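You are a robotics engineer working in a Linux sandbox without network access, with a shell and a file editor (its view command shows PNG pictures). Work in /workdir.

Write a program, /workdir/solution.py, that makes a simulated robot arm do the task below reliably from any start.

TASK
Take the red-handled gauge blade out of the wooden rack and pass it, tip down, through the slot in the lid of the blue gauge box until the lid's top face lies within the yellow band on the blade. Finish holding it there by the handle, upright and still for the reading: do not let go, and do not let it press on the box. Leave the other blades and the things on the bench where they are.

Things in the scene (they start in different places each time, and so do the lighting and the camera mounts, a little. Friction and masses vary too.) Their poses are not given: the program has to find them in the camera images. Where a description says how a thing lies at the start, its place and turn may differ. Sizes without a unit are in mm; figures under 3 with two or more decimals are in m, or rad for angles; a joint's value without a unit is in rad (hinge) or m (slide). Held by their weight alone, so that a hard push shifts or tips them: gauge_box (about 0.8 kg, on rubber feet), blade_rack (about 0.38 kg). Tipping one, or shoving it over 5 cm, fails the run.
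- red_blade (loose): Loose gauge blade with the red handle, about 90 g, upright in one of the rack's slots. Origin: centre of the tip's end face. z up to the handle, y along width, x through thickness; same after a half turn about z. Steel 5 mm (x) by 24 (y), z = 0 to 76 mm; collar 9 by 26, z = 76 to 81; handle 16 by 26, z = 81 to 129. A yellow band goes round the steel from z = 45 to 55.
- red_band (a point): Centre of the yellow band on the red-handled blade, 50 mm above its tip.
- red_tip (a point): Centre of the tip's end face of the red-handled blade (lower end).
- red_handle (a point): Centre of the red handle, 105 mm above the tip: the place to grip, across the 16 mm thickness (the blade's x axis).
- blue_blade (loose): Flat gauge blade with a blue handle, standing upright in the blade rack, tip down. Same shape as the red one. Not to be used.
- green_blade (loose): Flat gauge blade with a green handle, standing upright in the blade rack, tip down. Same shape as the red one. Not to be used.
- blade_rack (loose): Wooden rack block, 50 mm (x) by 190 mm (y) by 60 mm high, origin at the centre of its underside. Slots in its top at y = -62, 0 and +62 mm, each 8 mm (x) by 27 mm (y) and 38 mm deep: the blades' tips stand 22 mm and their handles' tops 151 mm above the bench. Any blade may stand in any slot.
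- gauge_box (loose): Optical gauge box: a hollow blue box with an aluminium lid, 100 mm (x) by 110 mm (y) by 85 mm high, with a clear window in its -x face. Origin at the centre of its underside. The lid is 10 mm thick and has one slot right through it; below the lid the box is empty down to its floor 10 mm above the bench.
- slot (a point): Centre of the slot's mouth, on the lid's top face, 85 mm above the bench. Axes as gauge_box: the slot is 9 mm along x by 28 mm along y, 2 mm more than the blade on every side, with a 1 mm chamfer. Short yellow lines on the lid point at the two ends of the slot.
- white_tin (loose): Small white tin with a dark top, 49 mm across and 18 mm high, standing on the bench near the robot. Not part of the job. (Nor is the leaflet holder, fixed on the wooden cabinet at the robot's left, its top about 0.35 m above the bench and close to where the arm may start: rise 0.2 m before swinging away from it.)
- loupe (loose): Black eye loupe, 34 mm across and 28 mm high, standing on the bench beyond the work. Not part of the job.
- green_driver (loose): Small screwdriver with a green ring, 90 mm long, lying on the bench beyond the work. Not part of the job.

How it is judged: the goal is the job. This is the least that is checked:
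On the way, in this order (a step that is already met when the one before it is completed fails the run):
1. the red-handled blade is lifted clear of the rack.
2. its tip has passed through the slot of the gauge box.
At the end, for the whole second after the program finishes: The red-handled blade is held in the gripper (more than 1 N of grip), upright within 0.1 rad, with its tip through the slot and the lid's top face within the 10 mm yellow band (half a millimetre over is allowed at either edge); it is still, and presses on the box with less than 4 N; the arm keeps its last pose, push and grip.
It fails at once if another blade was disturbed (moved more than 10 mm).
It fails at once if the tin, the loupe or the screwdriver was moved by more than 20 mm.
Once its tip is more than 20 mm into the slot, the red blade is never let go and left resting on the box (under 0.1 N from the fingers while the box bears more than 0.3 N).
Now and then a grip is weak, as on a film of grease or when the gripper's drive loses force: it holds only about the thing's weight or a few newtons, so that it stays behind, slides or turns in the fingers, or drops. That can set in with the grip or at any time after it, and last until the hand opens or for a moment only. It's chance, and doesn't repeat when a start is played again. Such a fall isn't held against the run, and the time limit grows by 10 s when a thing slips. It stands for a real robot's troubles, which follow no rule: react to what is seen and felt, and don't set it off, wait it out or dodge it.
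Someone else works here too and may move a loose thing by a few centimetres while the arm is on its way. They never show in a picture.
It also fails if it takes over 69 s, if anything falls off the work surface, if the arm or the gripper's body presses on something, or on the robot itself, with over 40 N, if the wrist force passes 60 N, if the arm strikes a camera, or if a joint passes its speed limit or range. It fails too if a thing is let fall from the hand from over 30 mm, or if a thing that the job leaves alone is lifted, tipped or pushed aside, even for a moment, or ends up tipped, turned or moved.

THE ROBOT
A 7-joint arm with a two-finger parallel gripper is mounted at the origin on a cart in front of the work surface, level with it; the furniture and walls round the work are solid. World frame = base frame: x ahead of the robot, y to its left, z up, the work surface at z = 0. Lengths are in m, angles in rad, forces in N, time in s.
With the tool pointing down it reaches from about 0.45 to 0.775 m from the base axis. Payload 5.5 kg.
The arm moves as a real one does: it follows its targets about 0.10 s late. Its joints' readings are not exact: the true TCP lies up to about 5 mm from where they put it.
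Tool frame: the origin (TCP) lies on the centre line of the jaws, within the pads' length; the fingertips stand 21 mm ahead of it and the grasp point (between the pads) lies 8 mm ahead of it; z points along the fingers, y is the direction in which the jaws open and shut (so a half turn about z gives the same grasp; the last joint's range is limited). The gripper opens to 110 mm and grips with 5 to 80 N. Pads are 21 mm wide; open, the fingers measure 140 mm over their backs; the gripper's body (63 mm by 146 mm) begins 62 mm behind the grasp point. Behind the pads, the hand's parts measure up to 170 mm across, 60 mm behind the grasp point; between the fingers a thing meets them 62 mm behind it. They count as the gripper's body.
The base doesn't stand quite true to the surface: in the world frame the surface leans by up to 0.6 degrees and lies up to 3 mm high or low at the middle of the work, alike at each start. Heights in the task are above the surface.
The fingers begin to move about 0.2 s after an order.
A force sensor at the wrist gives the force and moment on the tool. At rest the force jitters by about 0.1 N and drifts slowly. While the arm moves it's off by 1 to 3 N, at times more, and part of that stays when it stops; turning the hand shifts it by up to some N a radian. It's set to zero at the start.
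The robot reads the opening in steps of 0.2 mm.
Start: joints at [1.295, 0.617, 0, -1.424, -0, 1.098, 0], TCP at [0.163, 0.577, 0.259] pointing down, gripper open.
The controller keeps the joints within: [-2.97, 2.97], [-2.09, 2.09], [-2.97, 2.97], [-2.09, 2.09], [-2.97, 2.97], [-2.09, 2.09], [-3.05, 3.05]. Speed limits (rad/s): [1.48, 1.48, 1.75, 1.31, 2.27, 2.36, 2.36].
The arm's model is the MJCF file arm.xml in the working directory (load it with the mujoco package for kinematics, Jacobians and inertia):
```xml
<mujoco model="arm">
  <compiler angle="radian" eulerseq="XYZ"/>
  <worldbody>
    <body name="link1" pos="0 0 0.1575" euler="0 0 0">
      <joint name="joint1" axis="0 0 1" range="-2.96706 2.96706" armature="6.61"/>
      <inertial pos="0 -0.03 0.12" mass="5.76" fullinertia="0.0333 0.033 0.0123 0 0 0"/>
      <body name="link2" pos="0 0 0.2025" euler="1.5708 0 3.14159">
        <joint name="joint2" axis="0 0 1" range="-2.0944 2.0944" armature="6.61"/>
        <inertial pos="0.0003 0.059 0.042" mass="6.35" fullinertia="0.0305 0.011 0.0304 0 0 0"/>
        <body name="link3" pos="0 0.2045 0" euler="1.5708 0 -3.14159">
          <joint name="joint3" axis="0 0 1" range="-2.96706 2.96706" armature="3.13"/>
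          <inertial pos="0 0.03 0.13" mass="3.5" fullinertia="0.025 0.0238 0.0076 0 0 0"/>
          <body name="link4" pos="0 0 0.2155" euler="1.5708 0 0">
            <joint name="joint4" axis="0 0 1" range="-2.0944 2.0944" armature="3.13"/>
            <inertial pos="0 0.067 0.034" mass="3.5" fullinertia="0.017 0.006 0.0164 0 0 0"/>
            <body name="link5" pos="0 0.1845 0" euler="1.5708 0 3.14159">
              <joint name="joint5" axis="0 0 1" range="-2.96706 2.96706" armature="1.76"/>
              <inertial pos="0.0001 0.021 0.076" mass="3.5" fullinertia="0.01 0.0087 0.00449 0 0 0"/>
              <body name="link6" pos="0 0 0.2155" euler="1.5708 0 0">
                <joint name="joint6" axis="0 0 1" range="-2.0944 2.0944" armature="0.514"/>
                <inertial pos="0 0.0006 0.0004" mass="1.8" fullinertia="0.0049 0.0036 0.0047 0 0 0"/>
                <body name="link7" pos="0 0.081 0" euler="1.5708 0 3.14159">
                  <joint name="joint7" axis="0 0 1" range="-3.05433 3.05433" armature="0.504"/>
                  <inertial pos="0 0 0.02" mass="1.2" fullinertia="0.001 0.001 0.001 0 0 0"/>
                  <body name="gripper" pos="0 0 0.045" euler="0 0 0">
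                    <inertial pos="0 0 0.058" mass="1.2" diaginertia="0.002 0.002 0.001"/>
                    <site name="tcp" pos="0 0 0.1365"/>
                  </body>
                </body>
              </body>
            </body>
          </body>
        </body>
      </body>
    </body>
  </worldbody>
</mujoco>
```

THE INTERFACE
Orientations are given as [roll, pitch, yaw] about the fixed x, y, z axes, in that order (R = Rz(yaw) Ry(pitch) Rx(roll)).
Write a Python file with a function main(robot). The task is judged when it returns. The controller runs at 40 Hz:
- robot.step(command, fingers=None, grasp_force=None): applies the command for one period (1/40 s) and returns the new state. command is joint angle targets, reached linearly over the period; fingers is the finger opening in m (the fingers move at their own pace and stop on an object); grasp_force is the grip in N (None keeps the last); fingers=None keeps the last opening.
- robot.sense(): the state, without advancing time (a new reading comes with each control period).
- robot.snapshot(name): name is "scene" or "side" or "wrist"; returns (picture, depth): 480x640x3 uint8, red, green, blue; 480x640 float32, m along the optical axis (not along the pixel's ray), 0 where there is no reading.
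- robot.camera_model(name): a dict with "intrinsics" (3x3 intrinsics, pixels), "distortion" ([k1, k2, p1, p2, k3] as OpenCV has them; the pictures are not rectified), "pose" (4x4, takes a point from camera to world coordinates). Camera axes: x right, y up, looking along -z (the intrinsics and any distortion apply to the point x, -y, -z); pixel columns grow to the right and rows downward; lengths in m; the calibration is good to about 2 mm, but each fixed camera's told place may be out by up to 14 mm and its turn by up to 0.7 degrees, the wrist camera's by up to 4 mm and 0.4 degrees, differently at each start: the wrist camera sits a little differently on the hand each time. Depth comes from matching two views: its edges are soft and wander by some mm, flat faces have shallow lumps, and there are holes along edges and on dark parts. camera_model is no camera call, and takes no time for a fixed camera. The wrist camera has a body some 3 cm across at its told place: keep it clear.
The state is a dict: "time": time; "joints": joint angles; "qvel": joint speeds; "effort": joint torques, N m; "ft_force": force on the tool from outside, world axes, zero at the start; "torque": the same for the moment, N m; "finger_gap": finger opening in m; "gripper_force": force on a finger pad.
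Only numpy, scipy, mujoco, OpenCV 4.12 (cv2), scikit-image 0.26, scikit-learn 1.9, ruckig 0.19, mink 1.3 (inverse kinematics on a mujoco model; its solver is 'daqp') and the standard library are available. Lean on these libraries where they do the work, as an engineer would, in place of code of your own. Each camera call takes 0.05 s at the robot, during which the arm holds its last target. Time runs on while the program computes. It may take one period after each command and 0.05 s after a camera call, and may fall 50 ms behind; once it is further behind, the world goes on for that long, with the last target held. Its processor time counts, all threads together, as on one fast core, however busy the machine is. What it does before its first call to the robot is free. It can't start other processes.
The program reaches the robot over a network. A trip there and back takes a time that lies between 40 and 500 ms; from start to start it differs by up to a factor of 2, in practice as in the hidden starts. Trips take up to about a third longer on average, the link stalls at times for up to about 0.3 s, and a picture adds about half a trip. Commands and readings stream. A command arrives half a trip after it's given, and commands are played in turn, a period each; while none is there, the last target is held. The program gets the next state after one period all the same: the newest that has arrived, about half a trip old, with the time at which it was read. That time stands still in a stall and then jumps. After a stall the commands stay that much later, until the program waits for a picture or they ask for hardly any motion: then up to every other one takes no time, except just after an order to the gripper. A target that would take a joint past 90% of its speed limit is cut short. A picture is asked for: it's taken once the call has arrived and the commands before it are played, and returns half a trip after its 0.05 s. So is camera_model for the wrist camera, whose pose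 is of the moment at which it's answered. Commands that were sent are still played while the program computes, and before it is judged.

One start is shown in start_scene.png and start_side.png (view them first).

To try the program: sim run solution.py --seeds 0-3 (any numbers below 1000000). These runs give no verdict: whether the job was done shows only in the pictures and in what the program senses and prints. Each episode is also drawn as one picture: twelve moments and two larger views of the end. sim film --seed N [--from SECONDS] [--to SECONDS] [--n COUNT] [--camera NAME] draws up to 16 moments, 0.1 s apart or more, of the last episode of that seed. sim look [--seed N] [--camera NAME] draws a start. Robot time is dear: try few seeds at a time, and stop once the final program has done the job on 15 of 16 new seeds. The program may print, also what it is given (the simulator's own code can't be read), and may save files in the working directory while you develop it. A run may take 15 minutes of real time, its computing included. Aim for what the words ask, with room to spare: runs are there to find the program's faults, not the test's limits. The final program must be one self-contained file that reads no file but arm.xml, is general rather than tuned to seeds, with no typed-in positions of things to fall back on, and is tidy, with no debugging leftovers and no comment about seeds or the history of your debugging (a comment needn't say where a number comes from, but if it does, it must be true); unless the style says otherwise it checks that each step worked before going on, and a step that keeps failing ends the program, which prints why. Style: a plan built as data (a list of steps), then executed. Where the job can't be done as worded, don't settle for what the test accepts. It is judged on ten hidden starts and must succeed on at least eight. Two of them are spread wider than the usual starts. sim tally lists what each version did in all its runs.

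View /workdir/start_scene.png

View /workdir/start_side.png

```bash
cd /workdir; ls -la; sim --help; sim run --help; sim look --help; sim film --help; nproc; python -V
```

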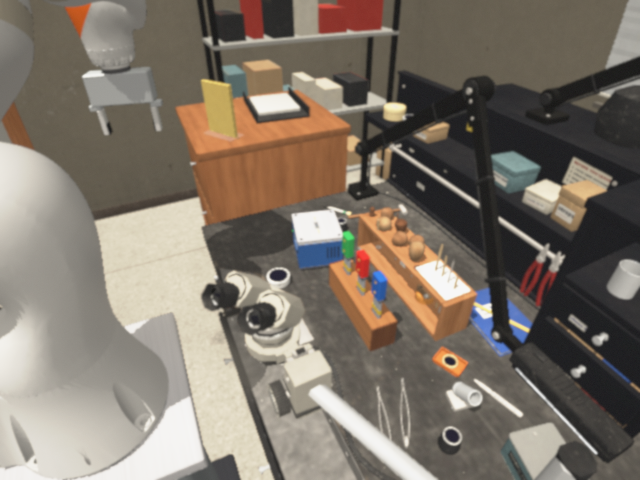

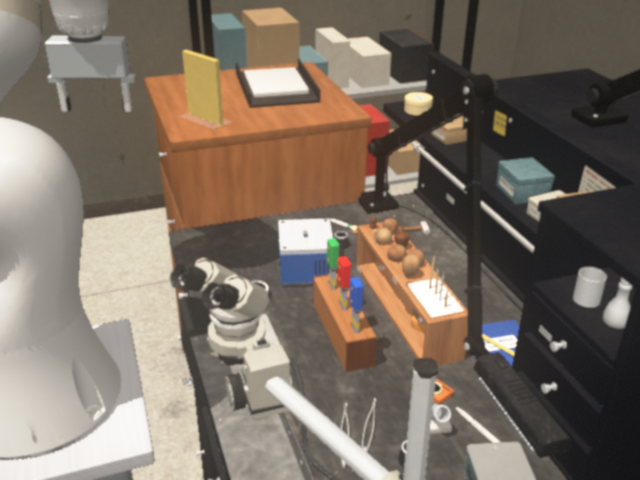

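```text
total 784
drwxr-xr-x  3 agent agent   4096 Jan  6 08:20 .
drwxr-xr-x 23 root  root    4096 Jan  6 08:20 ..
-rw-r--r--  1 agent agent   2241 Jan  1  1970 arm.xml
drwxr-xr-x  2 agent agent   4096 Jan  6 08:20 pics
-rw-r--r--  1 agent agent 401510 Jan  1  1970 start_scene.png
-rw-r--r--  1 agent agent 378052 Jan  1  1970 start_side.png
usage: sim [-h] {run,look,film,tally} ...

positional arguments:
  {run,look,film,tally}

options:
  -h, --help            show this help message and exit
usage: sim run [-h] [--seeds SEEDS] [--film] program

positional arguments:
  program

options:
  -h, --help     show this help message and exit
  --seeds SEEDS
  --film
usage: sim look [-h] [--seed SEED] [--camera CAMERA]

options:
  -h, --help       show this help message and exit
  --seed SEED
  --camera CAMERA
usage: sim film [-h] [--seed SEED] [--from START] [--to STOP] [--n N]
                [--camera CAMERA]

options:
  -h, --help       show this help message and exit
  --seed SEED
  --from START
  --to STOP
  --n N
  --camera CAMERA
4
Python 3.13.15
```

```bash
cd /workdir; for s in 1 2 3 4; do sim look --seed $s --camera side; done; sim look --seed 1 --camera wrist; ls pics; sim tally
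```

```text
picture: /workdir/pics/look_1.png
picture: /workdir/pics/look_2.png
picture: /workdir/pics/look_3.png
picture: /workdir/pics/look_4.png
picture: /workdir/pics/look_5.png
look_1.png
look_2.png
look_3.png
look_4.png
look_5.png
no runs yet
```

```bash
cd /workdir; cat > probe.py <<'E'
import numpy as np, pickle, time
def main(robot):
    s=robot.sense(); print(s)
    out={}
    for n in ['scene','side','wrist']:
        m=robot.camera_model(n); print(n,m)
        out[n]=(robot.snapshot(n),m, robot.sense())
        print(robot.sense()['time'])
    pickle.dump(out,open('probe_%d.pkl'%time.time_ns(),'wb'))
E
sim run probe.py --seeds 0; python -c "
import cv2,numpy as np
I=[cv2.imread(f'pics/look_{i}.png') for i in range(1,6)];print([i.shape for i in I])
I.append(I[0]*0)
cv2.imwrite('m.png',np.vstack([np.hstack(I[:3]),np.hstack(I[3:])]))"; ls . pics
```

View /workdir/m.png

```text
seed 0: ran (1.88 s)
  peaks (forces smoothed over 0.04 s; joint_speed as a share of its limit): {'wrist_N': 0.03, 'joint_speed': 0.0}
  printed:
    {'time': 0.0, 'joints': array([ 1.29499496e+00,  6.17297326e-01,  9.70210631e-06, -1.42439753e+00,
           -9.37879515e-08,  1.09828588e+00,  9.56446901e-06]), 'qvel': array([-0.00133462, -0.00049637, -0.0011593 , -0.00043551,  0.00075785,
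            0.00188902,  0.00015223]), 'effort': array([-5.82462333e-01, -6.05872265e+01, -6.83520739e-01,  2.45904322e+01,
           -6.53291985e-01,  1.22384227e-02,  5.23402081e-02]), 'ft_force': array([0., 0., 0.]), 'torque': array([-0.00159974, -0.00103477, -0.00240626]), 'gripper_force': 0.0, 'finger_gap': 0.110432}
    scene {'intrinsics': array([[384.03552248,   0.        , 325.00237143],
           [  0.        , 384.03552248, 235.56840242],
           [  0.        ,   0.        ,   1.        ]]), 'distortion': array([-0.06637854,  0.        ,  0.        ,  0.        ,  0.        ]), 'pose': array([[ 0.89564118,  0.28346876, -0.34274237,  0.19494888],
           [-0.44283869,  0.49645939, -0.74660697, -0.48763536],
           [-0.04148209,  0.82047153,  0.57018041,  0.58107935],
           [ 0.        ,  0.        ,  0.        ,  1.        ]])}
    0.125
    side {'intrinsics': array([[711.59551304,   0.        , 320.29674062],
           [  0.        , 711.59551304, 232.81580535],
           [  0.        ,   0.        ,   1.        ]]), 'distortion': array([0.06491723, 0.        , 0.        , 0.        , 0.        ]), 'pose': array([[ 0.93889953,  0.20105056, -0.27936775,  0.12178134],
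           [-0.34231966,  0.46092124, -0.81876056, -0.92660653],
           [-0.03584574,  0.86436698,  0.5015823 ,  0.75157477],
           [ 0.        ,  0.        ,  0.        ,  1.        ]])}
    0.2667
    wrist {'intrinsics': array([[363.82659111,   0.        , 321.89094245],
           [  0.        , 363.82659111, 240.30206225],
           [  0.        ,   0.        ,   1.        ]]), 'distortion': array([0.00105901, 0.        , 0.        , 0.        , 0.        ]), 'pose': array([[ 9.62540686e-01,  2.57061622e-01,  8.62250042e-02,
             1.88767982e-01],
           [-2.71136816e-01,  9.13163330e-01,  3.04331331e-01,
             6.55784192e-01],
           [-5.05606673e-04, -3.16310061e-01,  9.48655728e-01,
             3.75203710e-01],
           [ 0.00000000e+00,  0.00000000e+00,  0.00000000e+00,
             1.00000000e+00]])}
    0.55
1 run
[(480, 640, 3), (480, 640, 3), (480, 640, 3), (480, 640, 3), (480, 640, 3)]
.:
arm.xml
m.png
pics
probe.py
probe_1799223753968769540.pkl
start_scene.png
start_side.png

pics:
look_1.png
look_2.png
look_3.png
look_4.png
look_5.png
```

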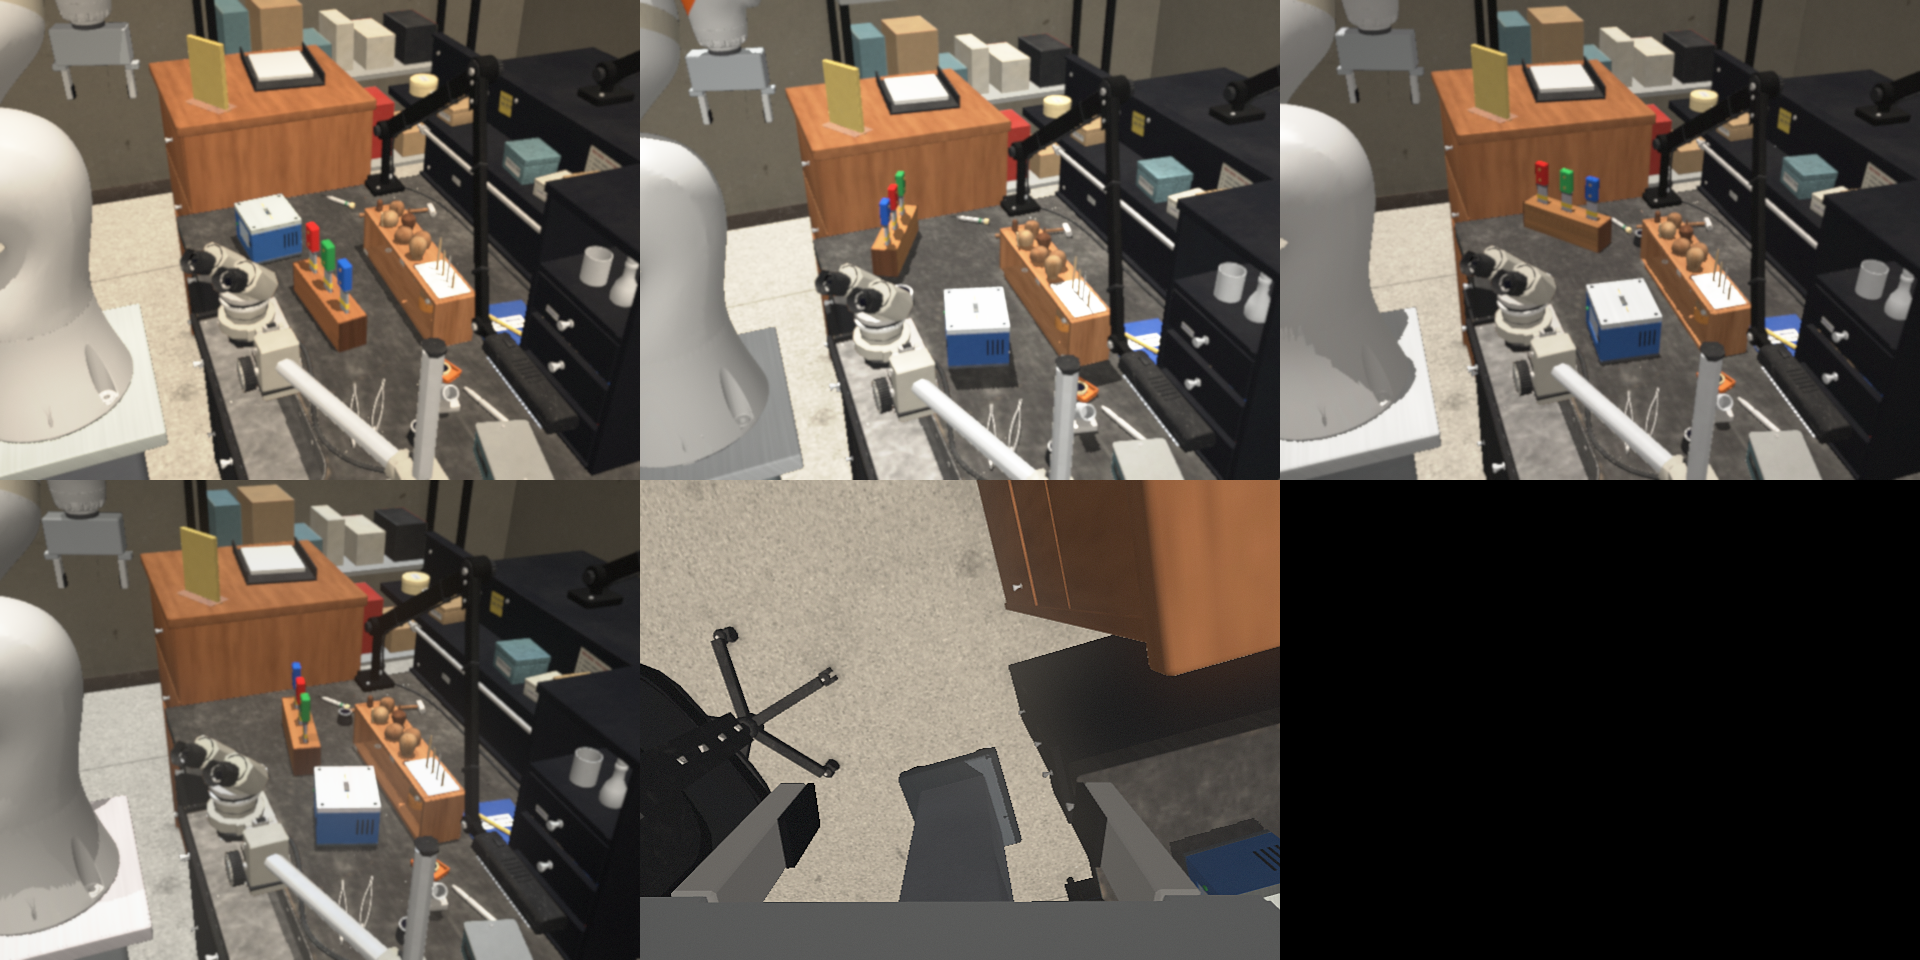

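```bash
cd /workdir; cat > hm.py <<'E'
import pickle,glob,numpy as np,cv2,sys,mujoco
import matplotlib; matplotlib.use('Agg'); import matplotlib.pyplot as plt
E
python hm.py; cat > hm.py <<'E'
import pickle,glob,numpy as np,cv2,sys,mujoco
def cloud(dep,m):
    u,v=np.meshgrid(np.arange(640.),np.arange(480.))
    n=cv2.undistortPoints(np.stack([u,v],-1).reshape(-1,1,2),m['intrinsics'],m['distortion']).reshape(480,640,2)
    P=np.dstack([n[...,0]*dep,-n[...,1]*dep,-dep])
    return P@m['pose'][:3,:3].T+m['pose'][:3,3]
def hmap(items,fn):
    H=np.full((800,700),-1.);C=np.zeros((800,700,3),np.uint8)
    Ps=[];cs=[]
    for rgb,dep,m in items:
        P=cloud(dep,m)[dep>0];Ps.append(P);cs.append(rgb[dep>0])
    P=np.vstack(Ps);c=np.vstack(cs);o=np.argsort(P[:,2]);P=P[o];c=c[o]
    i=((0.8-P[:,1])/.002).astype(int);j=((P[:,0]+.1)/.002).astype(int);k=(i>=0)&(i<799)&(j>=0)&(j<699)
    for a in (0,1):
      for b in (0,1):
        H[i[k]+a,j[k]+b]=P[k,2];C[i[k]+a,j[k]+b]=c[k][:,::-1]
    Hc=cv2.applyColorMap((np.clip(H/.6,0,1)*255).astype(np.uint8),cv2.COLORMAP_TURBO);Hc[H<-.1]=0
    for im in (Hc,C):
        for x in np.arange(0,1.3,.1):
            cv2.line(im,(int((x+.1)/.002),0),(int((x+.1)/.002),800),(128,128,128));cv2.putText(im,'%.1f'%x,(int((x+.1)/.002),12),0,.4,(255,255,255))
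        for y in np.arange(-.7,.8,.1):
            cv2.line(im,(0,int((.8-y)/.002)),(700,int((.8-y)/.002)),(128,128,128));cv2.putText(im,'%.1f'%y,(0,int((.8-y)/.002)),0,.4,(255,255,255))
    cv2.imwrite(fn,np.hstack([Hc,C]));return P
if __name__=='__main__':
    o=pickle.load(open(glob.glob('probe_*.pkl')[0],'rb'))
    P=hmap([(*o[n][0],o[n][1]) for n in o],'m.png')
    np.set_printoptions(linewidth=200,precision=2,suppress=True)
    print('    ',np.arange(.3,1.0,.05))
    for y in np.arange(.7,-.55,-.05):
        print('%.2f'%y,np.array([np.percentile(np.r_[0,P[(abs(P[:,0]-x)<.025)&(abs(P[:,1]-y)<.025),2]],99.5) for x in np.arange(.3,1.0,.05)]))
    m=mujoco.MjModel.from_xml_path('arm.xml');d=mujoco.MjData(m);d.qpos[:]=o['wrist'][2]['joints'];mujoco.mj_forward(m,d)
    T=np.eye(4);T[:3,:3]=d.site_xmat[0].reshape(3,3);T[:3,3]=d.site_xpos[0]
    np.set_printoptions(precision=4)
    print(T);print(np.linalg.inv(T)@o['wrist'][1]['pose'])
E
python hm.py
```

View /workdir/m.png

```text
     [0.3  0.35 0.4  0.45 0.5  0.55 0.6  0.65 0.7  0.75 0.8  0.85 0.9  0.95]
0.70 [ 0.16  0.29  0.32  0.3   0.18  0.18  0.17  0.17  0.19  0.16  0.15 -0.    0.05  0.11]
0.65 [ 0.15  0.16  0.32  0.31  0.16  0.16  0.16  0.16  0.16  0.16  0.16 -0.    0.09  0.1 ]
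0.60 [0.16 0.16 0.27 0.3  0.16 0.16 0.16 0.16 0.16 0.16 0.15 0.16 0.12 0.27]
0.55 [0.16 0.16 0.16 0.16 0.16 0.16 0.16 0.16 0.16 0.16 0.12 0.12 0.23 0.29]
0.50 [ 0.09 -0.02 -0.    0.04  0.03  0.03 -0.   -0.   -0.    0.09  0.14  0.26  0.3   0.  ]
0.45 [ 0.02  0.01  0.01  0.    0.   -0.06  0.01  0.01  0.14  0.24  0.24  0.34  0.34  0.32]
0.40 [0.04 0.02 0.08 0.09 0.1  0.08 0.01 0.01 0.17 0.24 0.27 0.34 0.34 0.28]
0.35 [0.02 0.04 0.1  0.1  0.1  0.05 0.01 0.02 0.19 0.25 0.27 0.34 0.33 0.3 ]
0.30 [0.03 0.02 0.1  0.1  0.1  0.07 0.01 0.03 0.24 0.26 0.28 0.34 0.33 0.3 ]
0.25 [0.02 0.02 0.02 0.09 0.07 0.01 0.03 0.05 0.27 0.29 0.3  0.34 0.33 0.29]
0.20 [0.06 0.04 0.02 0.02 0.03 0.03 0.1  0.1  0.3  0.31 0.28 0.34 0.31 0.35]
0.15 [0.09 0.04 0.03 0.03 0.07 0.05 0.12 0.13 0.33 0.35 0.33 0.33 0.37 0.31]
0.10 [0.12 0.07 0.03 0.06 0.1  0.05 0.13 0.13 0.36 0.38 0.38 0.33 0.33 0.31]
0.05 [-0.05  0.1   0.07  0.16  0.12  0.07  0.12  0.13  0.42  0.42  0.4   0.34  0.33  0.31]
-0.00 [0.19 0.14 0.07 0.16 0.15 0.07 0.14 0.13 0.42 0.42 0.28 0.33 0.33 0.31]
-0.05 [0.23 0.18 0.02 0.15 0.16 0.14 0.1  0.31 0.37 0.28 0.28 0.33 0.33 0.31]
-0.10 [0.23 0.2  0.04 0.05 0.15 0.09 0.1  0.31 0.32 0.26 0.26 0.33 0.33 0.31]
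-0.15 [0.23 0.12 0.02 0.01 0.05 0.04 0.19 0.26 0.28 0.29 0.29 0.33 0.33 0.31]
-0.20 [0.12 0.12 0.03 0.01 0.01 0.07 0.2  0.21 0.32 0.32 0.32 0.33 0.33 0.31]
-0.25 [-0.07  0.1   0.06  0.01  0.11  0.07  0.16  0.35  0.35  0.35  0.35  0.33  0.    0.  ]
-0.30 [-0.59  0.1   0.1   0.14  0.08  0.04  0.15  0.35  0.35  0.35  0.33  0.23  0.    0.  ]
-0.35 [-0.54  0.1   0.1   0.2   0.02  0.13  0.15  0.33  0.33  0.33  0.    0.    0.    0.  ]
-0.40 [-0.4  -0.43  0.29  0.28  0.11  0.14  0.15  0.33  0.33  0.    0.    0.    0.    0.  ]
-0.45 [-0.67 -0.69  0.31  0.3   0.23  0.14  0.14  0.23  0.17  0.02  0.    0.    0.    0.  ]
-0.50 [-0.23 -0.2  -0.08  0.    0.    0.    0.   -0.   -0.    0.    0.    0.    0.    0.  ]
[[-0.2723 -0.9622  0.0004  0.1634]
 [-0.9622  0.2723  0.0015  0.5773]
 [-0.0016 -0.     -1.      0.2585]
 [ 0.      0.      0.      1.    ]]
[[-0.0012 -0.9482 -0.3178 -0.0826]
 [-1.      0.0013 -0.0001 -0.0031]
 [ 0.0005  0.3178 -0.9482 -0.1166]
 [ 0.      0.      0.      1.    ]]
Traceback (most recent call last):
  File "/workdir/hm.py", line 2, in <module>
    import matplotlib; matplotlib.use('Agg'); import matplotlib.pyplot as plt
    ^^^^^^^^^^^^^^^^^
ModuleNotFoundError: No module named 'matplotlib'
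```

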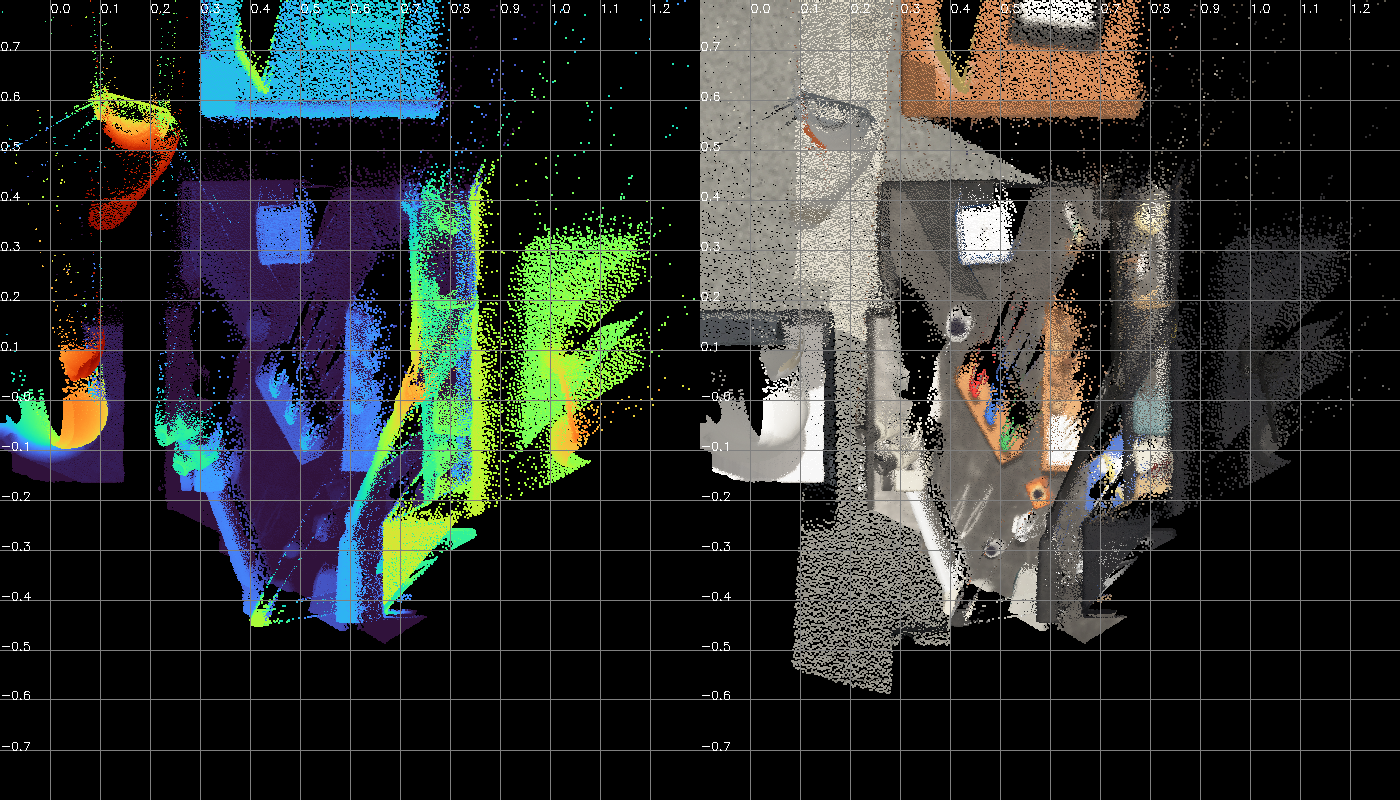

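```bash
cd /workdir; mkdir -p data; rm probe_*.pkl; cat > probe.py <<'E'
import numpy as np, pickle, time, mujoco
from scipy.spatial.transform import Rotation as Ro
m=mujoco.MjModel.from_xml_path('arm.xml');d=mujoco.MjData(m)
def fk(q):
    d.qpos[:]=q;mujoco.mj_kinematics(m,d);mujoco.mj_comPos(m,d)
    T=np.eye(4);T[:3,:3]=d.site_xmat[0].reshape(3,3);T[:3,3]=d.site_xpos[0];return T
def ik(p,R,q):
    q=q.copy()
    for i in range(50):
        T=fk(q);J=np.zeros((6,7));mujoco.mj_jacSite(m,d,J[:3],J[3:],0);J[:,2]=0
        e=np.r_[p-T[:3,3],Ro.from_matrix(R@T[:3,:3].T).as_rotvec()]
        q+=.5*J.T@np.linalg.solve(J@J.T+1e-4*np.eye(6),e)
    return q
def main(robot):
    s=robot.sense(); out={}
    def grab(k,n):
        t=robot.sense()['time'];im=robot.snapshot(n);mm=robot.camera_model(n);s=robot.sense();out[k]=(im,mm,s);print(k,t,s['time'])
        if n=='wrist': print((np.linalg.inv(fk(s['joints']))@mm['pose'])[:3].round(4).tolist())
    for n in ['scene','side','wrist']: grab(n,n)
    q=s['joints'];T=fk(q);print(q,T[:3,3])
    R=np.array([[0,-1,0],[-1,0,0],[0,0,-1.]])
    for p,R_,dur in [(T[:3,3]+[0,0,.2],T[:3,:3],1.2),(np.array([.47,.25,.42]),R,1.5)]:
        q1=ik(p,R_,q);n=int(dur*40)
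        for i in range(n):
            u=(i+1)/n;robot.step(q+(q1-q)*(10*u**3-15*u**4+6*u**5))
        q=q1
    for i in range(24):
        s=robot.step(q)
        if i%3==0:print(s['time'],((fk(s['joints'])[:3,3]-p)*1e3).round(2),s['ft_force'].round(2))
    grab('top','wrist')
    pickle.dump(out,open('data/probe_%d.pkl'%time.time_ns(),'wb'))
E
sim run probe.py --seeds 0-5; ls data pics
```

```text
seed 0: ran (5.43 s)
  peaks (forces smoothed over 0.04 s; joint_speed as a share of its limit): {'wrist_N': 2.92, 'joint_speed': 0.67}
  printed:
    scene 0.0 0.125
    side 0.125 0.2667
    wrist 0.2667 0.5417
    [[-0.0012, -0.9481, -0.3178, -0.0826], [-1.0, 0.0013, -0.0001, -0.0031], [0.0005, 0.3178, -0.9481, -0.1166]]
    [ 1.29499496e+00  6.17297326e-01  9.70210631e-06 -1.42439753e+00
     -9.37879515e-08  1.09828588e+00  9.56446901e-06] [0.16338537 0.57732215 0.25851092]
    3.2667 [-1.37  4.34  0.53] [ 0.39 -1.68  0.08]
    3.3417 [-0.31  1.02  0.14] [-0.13 -1.14 -0.27]
    3.4167 [-0.04  0.15  0.03] [-0.38 -0.12 -0.15]
    3.4917 [-0.01  0.02  0.01] [-0.6   0.17  0.  ]
    3.5667 [ 0.   -0.01 -0.  ] [-0.6   0.14  0.03]
    3.6333 [ 0. -0.  0.] [-0.78  0.17 -0.27]
    3.7083 [ 0. -0. -0.] [-0.65  0.13 -0.26]
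    3.7917 [ 0.01 -0.    0.  ] [-0.53  0.22  0.  ]
    top 3.8417 4.0917
    [[-0.0012, -0.9481, -0.3178, -0.0826], [-1.0, 0.0013, -0.0001, -0.0031], [0.0005, 0.3178, -0.9481, -0.1166]]
seed 1: ran (5.33 s)
  peaks (forces smoothed over 0.04 s; joint_speed as a share of its limit): {'wrist_N': 2.92, 'joint_speed': 0.67}
  printed:
    scene 0.0 0.1167
    side 0.1167 0.2667
    wrist 0.2667 0.4833
    [[-0.0012, -0.9482, -0.3178, -0.0826], [-1.0, 0.0013, -0.0001, -0.0031], [0.0005, 0.3178, -0.9482, -0.1166]]
    [ 1.29500107e+00  6.17302924e-01  1.18391936e-06 -1.42440361e+00
      1.63165473e-06  1.09830203e+00 -2.50849323e-06] [0.1633839  0.57731476 0.25850538]
    3.2083 [-1.04  3.28  0.4 ] [ 1.37 -1.53 -1.03]
    3.275 [-0.25  0.84  0.13] [ 0.76 -0.61 -0.27]
    3.35 [-0.02  0.12  0.03] [ 0.1  -0.24  0.1 ]
    3.425 [-0.    0.01  0.01] [0.2  0.51 0.02]
    3.5 [ 0.   -0.01  0.  ] [ 0.17  0.55 -0.03]
    3.575 [ 0.  0. -0.] [0.34 0.2  0.09]
    3.65 [0. 0. 0.] [ 0.04  0.4  -0.03]
    3.7333 [0. 0. 0.] [-0.03  0.3   0.09]
    top 3.775 4.0
    [[-0.0012, -0.9481, -0.3178, -0.0826], [-1.0, 0.0013, -0.0001, -0.0031], [0.0005, 0.3178, -0.9481, -0.1166]]
seed 2: ran (5.16 s)
  peaks (forces smoothed over 0.04 s; joint_speed as a share of its limit): {'wrist_N': 2.92, 'joint_speed': 0.67}
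  printed:
    scene 0.0 0.0917
    side 0.0917 0.2083
    wrist 0.2083 0.375
    [[-0.0012, -0.9482, -0.3178, -0.0826], [-1.0, 0.0013, -0.0001, -0.0031], [0.0005, 0.3178, -0.9482, -0.1166]]
    [ 1.29500929e+00  6.17303133e-01  5.11235544e-06 -1.42439810e+00
     -5.01373253e-06  1.09830693e+00  1.56214152e-06] [0.16337889 0.57731736 0.25850722]
    3.1 [-0.65  2.07  0.26] [ 0.51 -1.22 -0.44]
    3.175 [-0.1   0.37  0.07] [ 0.21 -0.52  0.02]
    3.25 [-0.    0.04  0.02] [ 0.13 -0.27  0.08]
    3.325 [-0.    0.    0.01] [ 0.15 -0.12  0.41]
    3.4 [ 0. -0.  0.] [-0.03 -0.08 -0.  ]
    3.475 [ 0. -0. -0.] [0.11 0.   0.28]
    3.55 [-0.  0. -0.] [ 0.18 -0.11  0.18]
    3.6167 [-0.  0.  0.] [0.06 0.16 0.2 ]
    top 3.675 3.8333
    [[-0.0012, -0.9481, -0.3178, -0.0826], [-1.0, 0.0013, -0.0001, -0.0031], [0.0005, 0.3178, -0.9481, -0.1166]]
seed 3: ran (5.14 s)
  peaks (forces smoothed over 0.04 s; joint_speed as a share of its limit): {'wrist_N': 2.92, 'joint_speed': 0.67}
  printed:
    scene 0.0 0.1
    side 0.1 0.2083
    wrist 0.2083 0.3667
    [[-0.0012, -0.9482, -0.3178, -0.0826], [-1.0, 0.0013, -0.0001, -0.0031], [0.0005, 0.3178, -0.9482, -0.1166]]
    [ 1.29500336e+00  6.17302034e-01 -9.88305954e-07 -1.42439880e+00
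      9.85241155e-06  1.09829881e+00  3.48817634e-06] [0.16338271 0.57731829 0.25850764]
    3.0917 [-0.65  2.07  0.26] [-0.28 -1.42 -0.42]
    3.1667 [-0.1   0.37  0.07] [ 0.08 -0.61 -0.3 ]
    3.2417 [-0.01  0.05  0.03] [-0.05 -0.29 -0.34]
    3.3167 [0.   0.01 0.  ] [-0.01  0.05 -0.12]
    3.3917 [-0. -0.  0.] [-0.21 -0.1  -0.14]
    3.4667 [ 0.  0. -0.] [-0.26  0.01 -0.32]
    3.5333 [-0.  0.  0.] [-0.09 -0.2  -0.23]
    3.6083 [-0. -0. -0.] [-0.29 -0.2  -0.33]
    top 3.6667 3.825
    [[-0.0012, -0.9482, -0.3178, -0.0826], [-1.0, 0.0013, -0.0001, -0.0031], [0.0005, 0.3178, -0.9482, -0.1166]]
seed 4: ran (5.23 s)
  peaks (forces smoothed over 0.04 s; joint_speed as a share of its limit): {'wrist_N': 2.93, 'joint_speed': 0.67}
  printed:
    scene 0.0 0.1
    side 0.1 0.2333
    wrist 0.2333 0.4083
    [[-0.0012, -0.9481, -0.3178, -0.0826], [-1.0, 0.0013, -0.0001, -0.0031], [0.0005, 0.3178, -0.9481, -0.1166]]
    [ 1.29500251e+00  6.17303181e-01  3.38755270e-06 -1.42439390e+00
      2.90578656e-06  1.09829840e+00 -9.76658856e-06] [0.16338305 0.57732045 0.2585087 ]
    3.1333 [-0.89  2.83  0.35] [ 0.56 -0.95  0.21]
    3.2083 [-0.16  0.56  0.09] [ 0.89 -0.66  0.07]
    3.2833 [-0.01  0.07  0.02] [ 0.43 -0.19 -0.07]
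    3.3583 [0.01 0.   0.01] [0.33 0.13 0.02]
    3.4333 [-0.  0.  0.] [ 0.34 -0.09 -0.18]
    3.5083 [ 0. -0. -0.] [0.41 0.17 0.07]
    3.5833 [ 0. -0. -0.] [ 0.32 -0.02  0.28]
    3.6583 [ 0.    0.   -0.01] [0.4  0.04 0.1 ]
    top 3.7083 3.9
    [[-0.0012, -0.9482, -0.3178, -0.0826], [-1.0, 0.0013, -0.0001, -0.0031], [0.0005, 0.3178, -0.9482, -0.1166]]
seed 5: ran (5.23 s)
  peaks (forces smoothed over 0.04 s; joint_speed as a share of its limit): {'wrist_N': 5.36, 'joint_speed': 0.67}
  printed:
    scene 0.0 0.0917
    side 0.0917 0.2083
    wrist 0.2083 0.3833
    [[-0.0012, -0.9481, -0.3178, -0.0826], [-1.0, 0.0013, -0.0001, -0.003], [0.0005, 0.3178, -0.9481, -0.1166]]
    [ 1.29500382e+00  6.17296705e-01  1.79933361e-06 -1.42440811e+00
      4.06610357e-06  1.09829072e+00 -1.16165738e-05] [0.16338187 0.577317   0.25850751]
    3.1083 [-1.57  4.94  0.6 ] [ 0.47 -2.19  0.08]
    3.1833 [-0.38  1.22  0.16] [ 0.39 -1.45  0.19]
    3.2583 [-0.05  0.19  0.05] [-0.19 -0.45  0.18]
    3.3333 [-0.    0.02  0.01] [-0.13 -0.25 -0.06]
    3.4083 [0.   0.   0.01] [-0.44 -0.24 -0.02]
    3.4833 [-0.    0.   -0.01] [-0.21 -0.15  0.08]
    3.55 [ 0.01 -0.   -0.  ] [-0.11 -0.38 -0.24]
    3.625 [ 0. -0. -0.] [-0.32 -0.23  0.  ]
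    top 3.6833 3.9083
    [[-0.0012, -0.9481, -0.3178, -0.0826], [-1.0, 0.0013, -0.0001, -0.0031], [0.0005, 0.3178, -0.9482, -0.1166]]
seed 0 drawn, picture: /workdir/pics/film_7_0.png
seed 1 drawn, picture: /workdir/pics/film_7_1.png
seed 2 drawn, picture: /workdir/pics/film_7_2.png
seed 3 drawn, picture: /workdir/pics/film_7_3.png
seed 4 drawn, picture: /workdir/pics/film_7_4.png
seed 5 drawn, picture: /workdir/pics/film_7_5.png
6 run
data:
probe_1799223827782185551.pkl
probe_1799223828644677156.pkl
probe_1799223828705154596.pkl
probe_1799223828872930316.pkl
probe_1799223833337884069.pkl
probe_1799223834786320328.pkl

pics:
film_7_0.png
film_7_1.png
film_7_2.png
film_7_3.png
film_7_4.png
film_7_5.png
look_1.png
look_2.png
look_3.png
look_4.png
look_5.png
```

```bash
cd /workdir; python -c "
import pickle,glob,cv2,numpy as np
O=[pickle.load(open(f,'rb')) for f in sorted(glob.glob('data/probe*'))]
I=[o['top'][0][0][...,::-1] for o in O]
cv2.imwrite('m.png',np.vstack([np.hstack(I[:3]),np.hstack(I[3:])]))
d=O[0]['top'][0][1];D=cv2.applyColorMap((np.clip(d/.7,0,1)*255).astype(np.uint8),cv2.COLORMAP_TURBO);D[d==0]=0;print(d[d>0].min())
cv2.imwrite('m2.png',cv2.resize(np.hstack([I[0],D]),None,fx=1.5,fy=1.5))
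for o in O: print(o['top'][1]['intrinsics'].ravel(),o['top'][1]['distortion'])
"
```

View /workdir/m.png

View /workdir/m2.png

```text
0.061594665
[363.82659111   0.         321.89094245   0.         363.82659111
 240.30206225   0.           0.           1.        ] [0.00105901 0.         0.         0.         0.        ]
[363.82659111   0.         321.89094245   0.         363.82659111
 240.30206225   0.           0.           1.        ] [0.00105901 0.         0.         0.         0.        ]
[363.82659111   0.         321.89094245   0.         363.82659111
 240.30206225   0.           0.           1.        ] [0.00105901 0.         0.         0.         0.        ]
[363.82659111   0.         321.89094245   0.         363.82659111
 240.30206225   0.           0.           1.        ] [0.00105901 0.         0.         0.         0.        ]
[363.82659111   0.         321.89094245   0.         363.82659111
 240.30206225   0.           0.           1.        ] [0.00105901 0.         0.         0.         0.        ]
[363.82659111   0.         321.89094245   0.         363.82659111
 240.30206225   0.           0.           1.        ] [0.00105901 0.         0.         0.         0.        ]
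```

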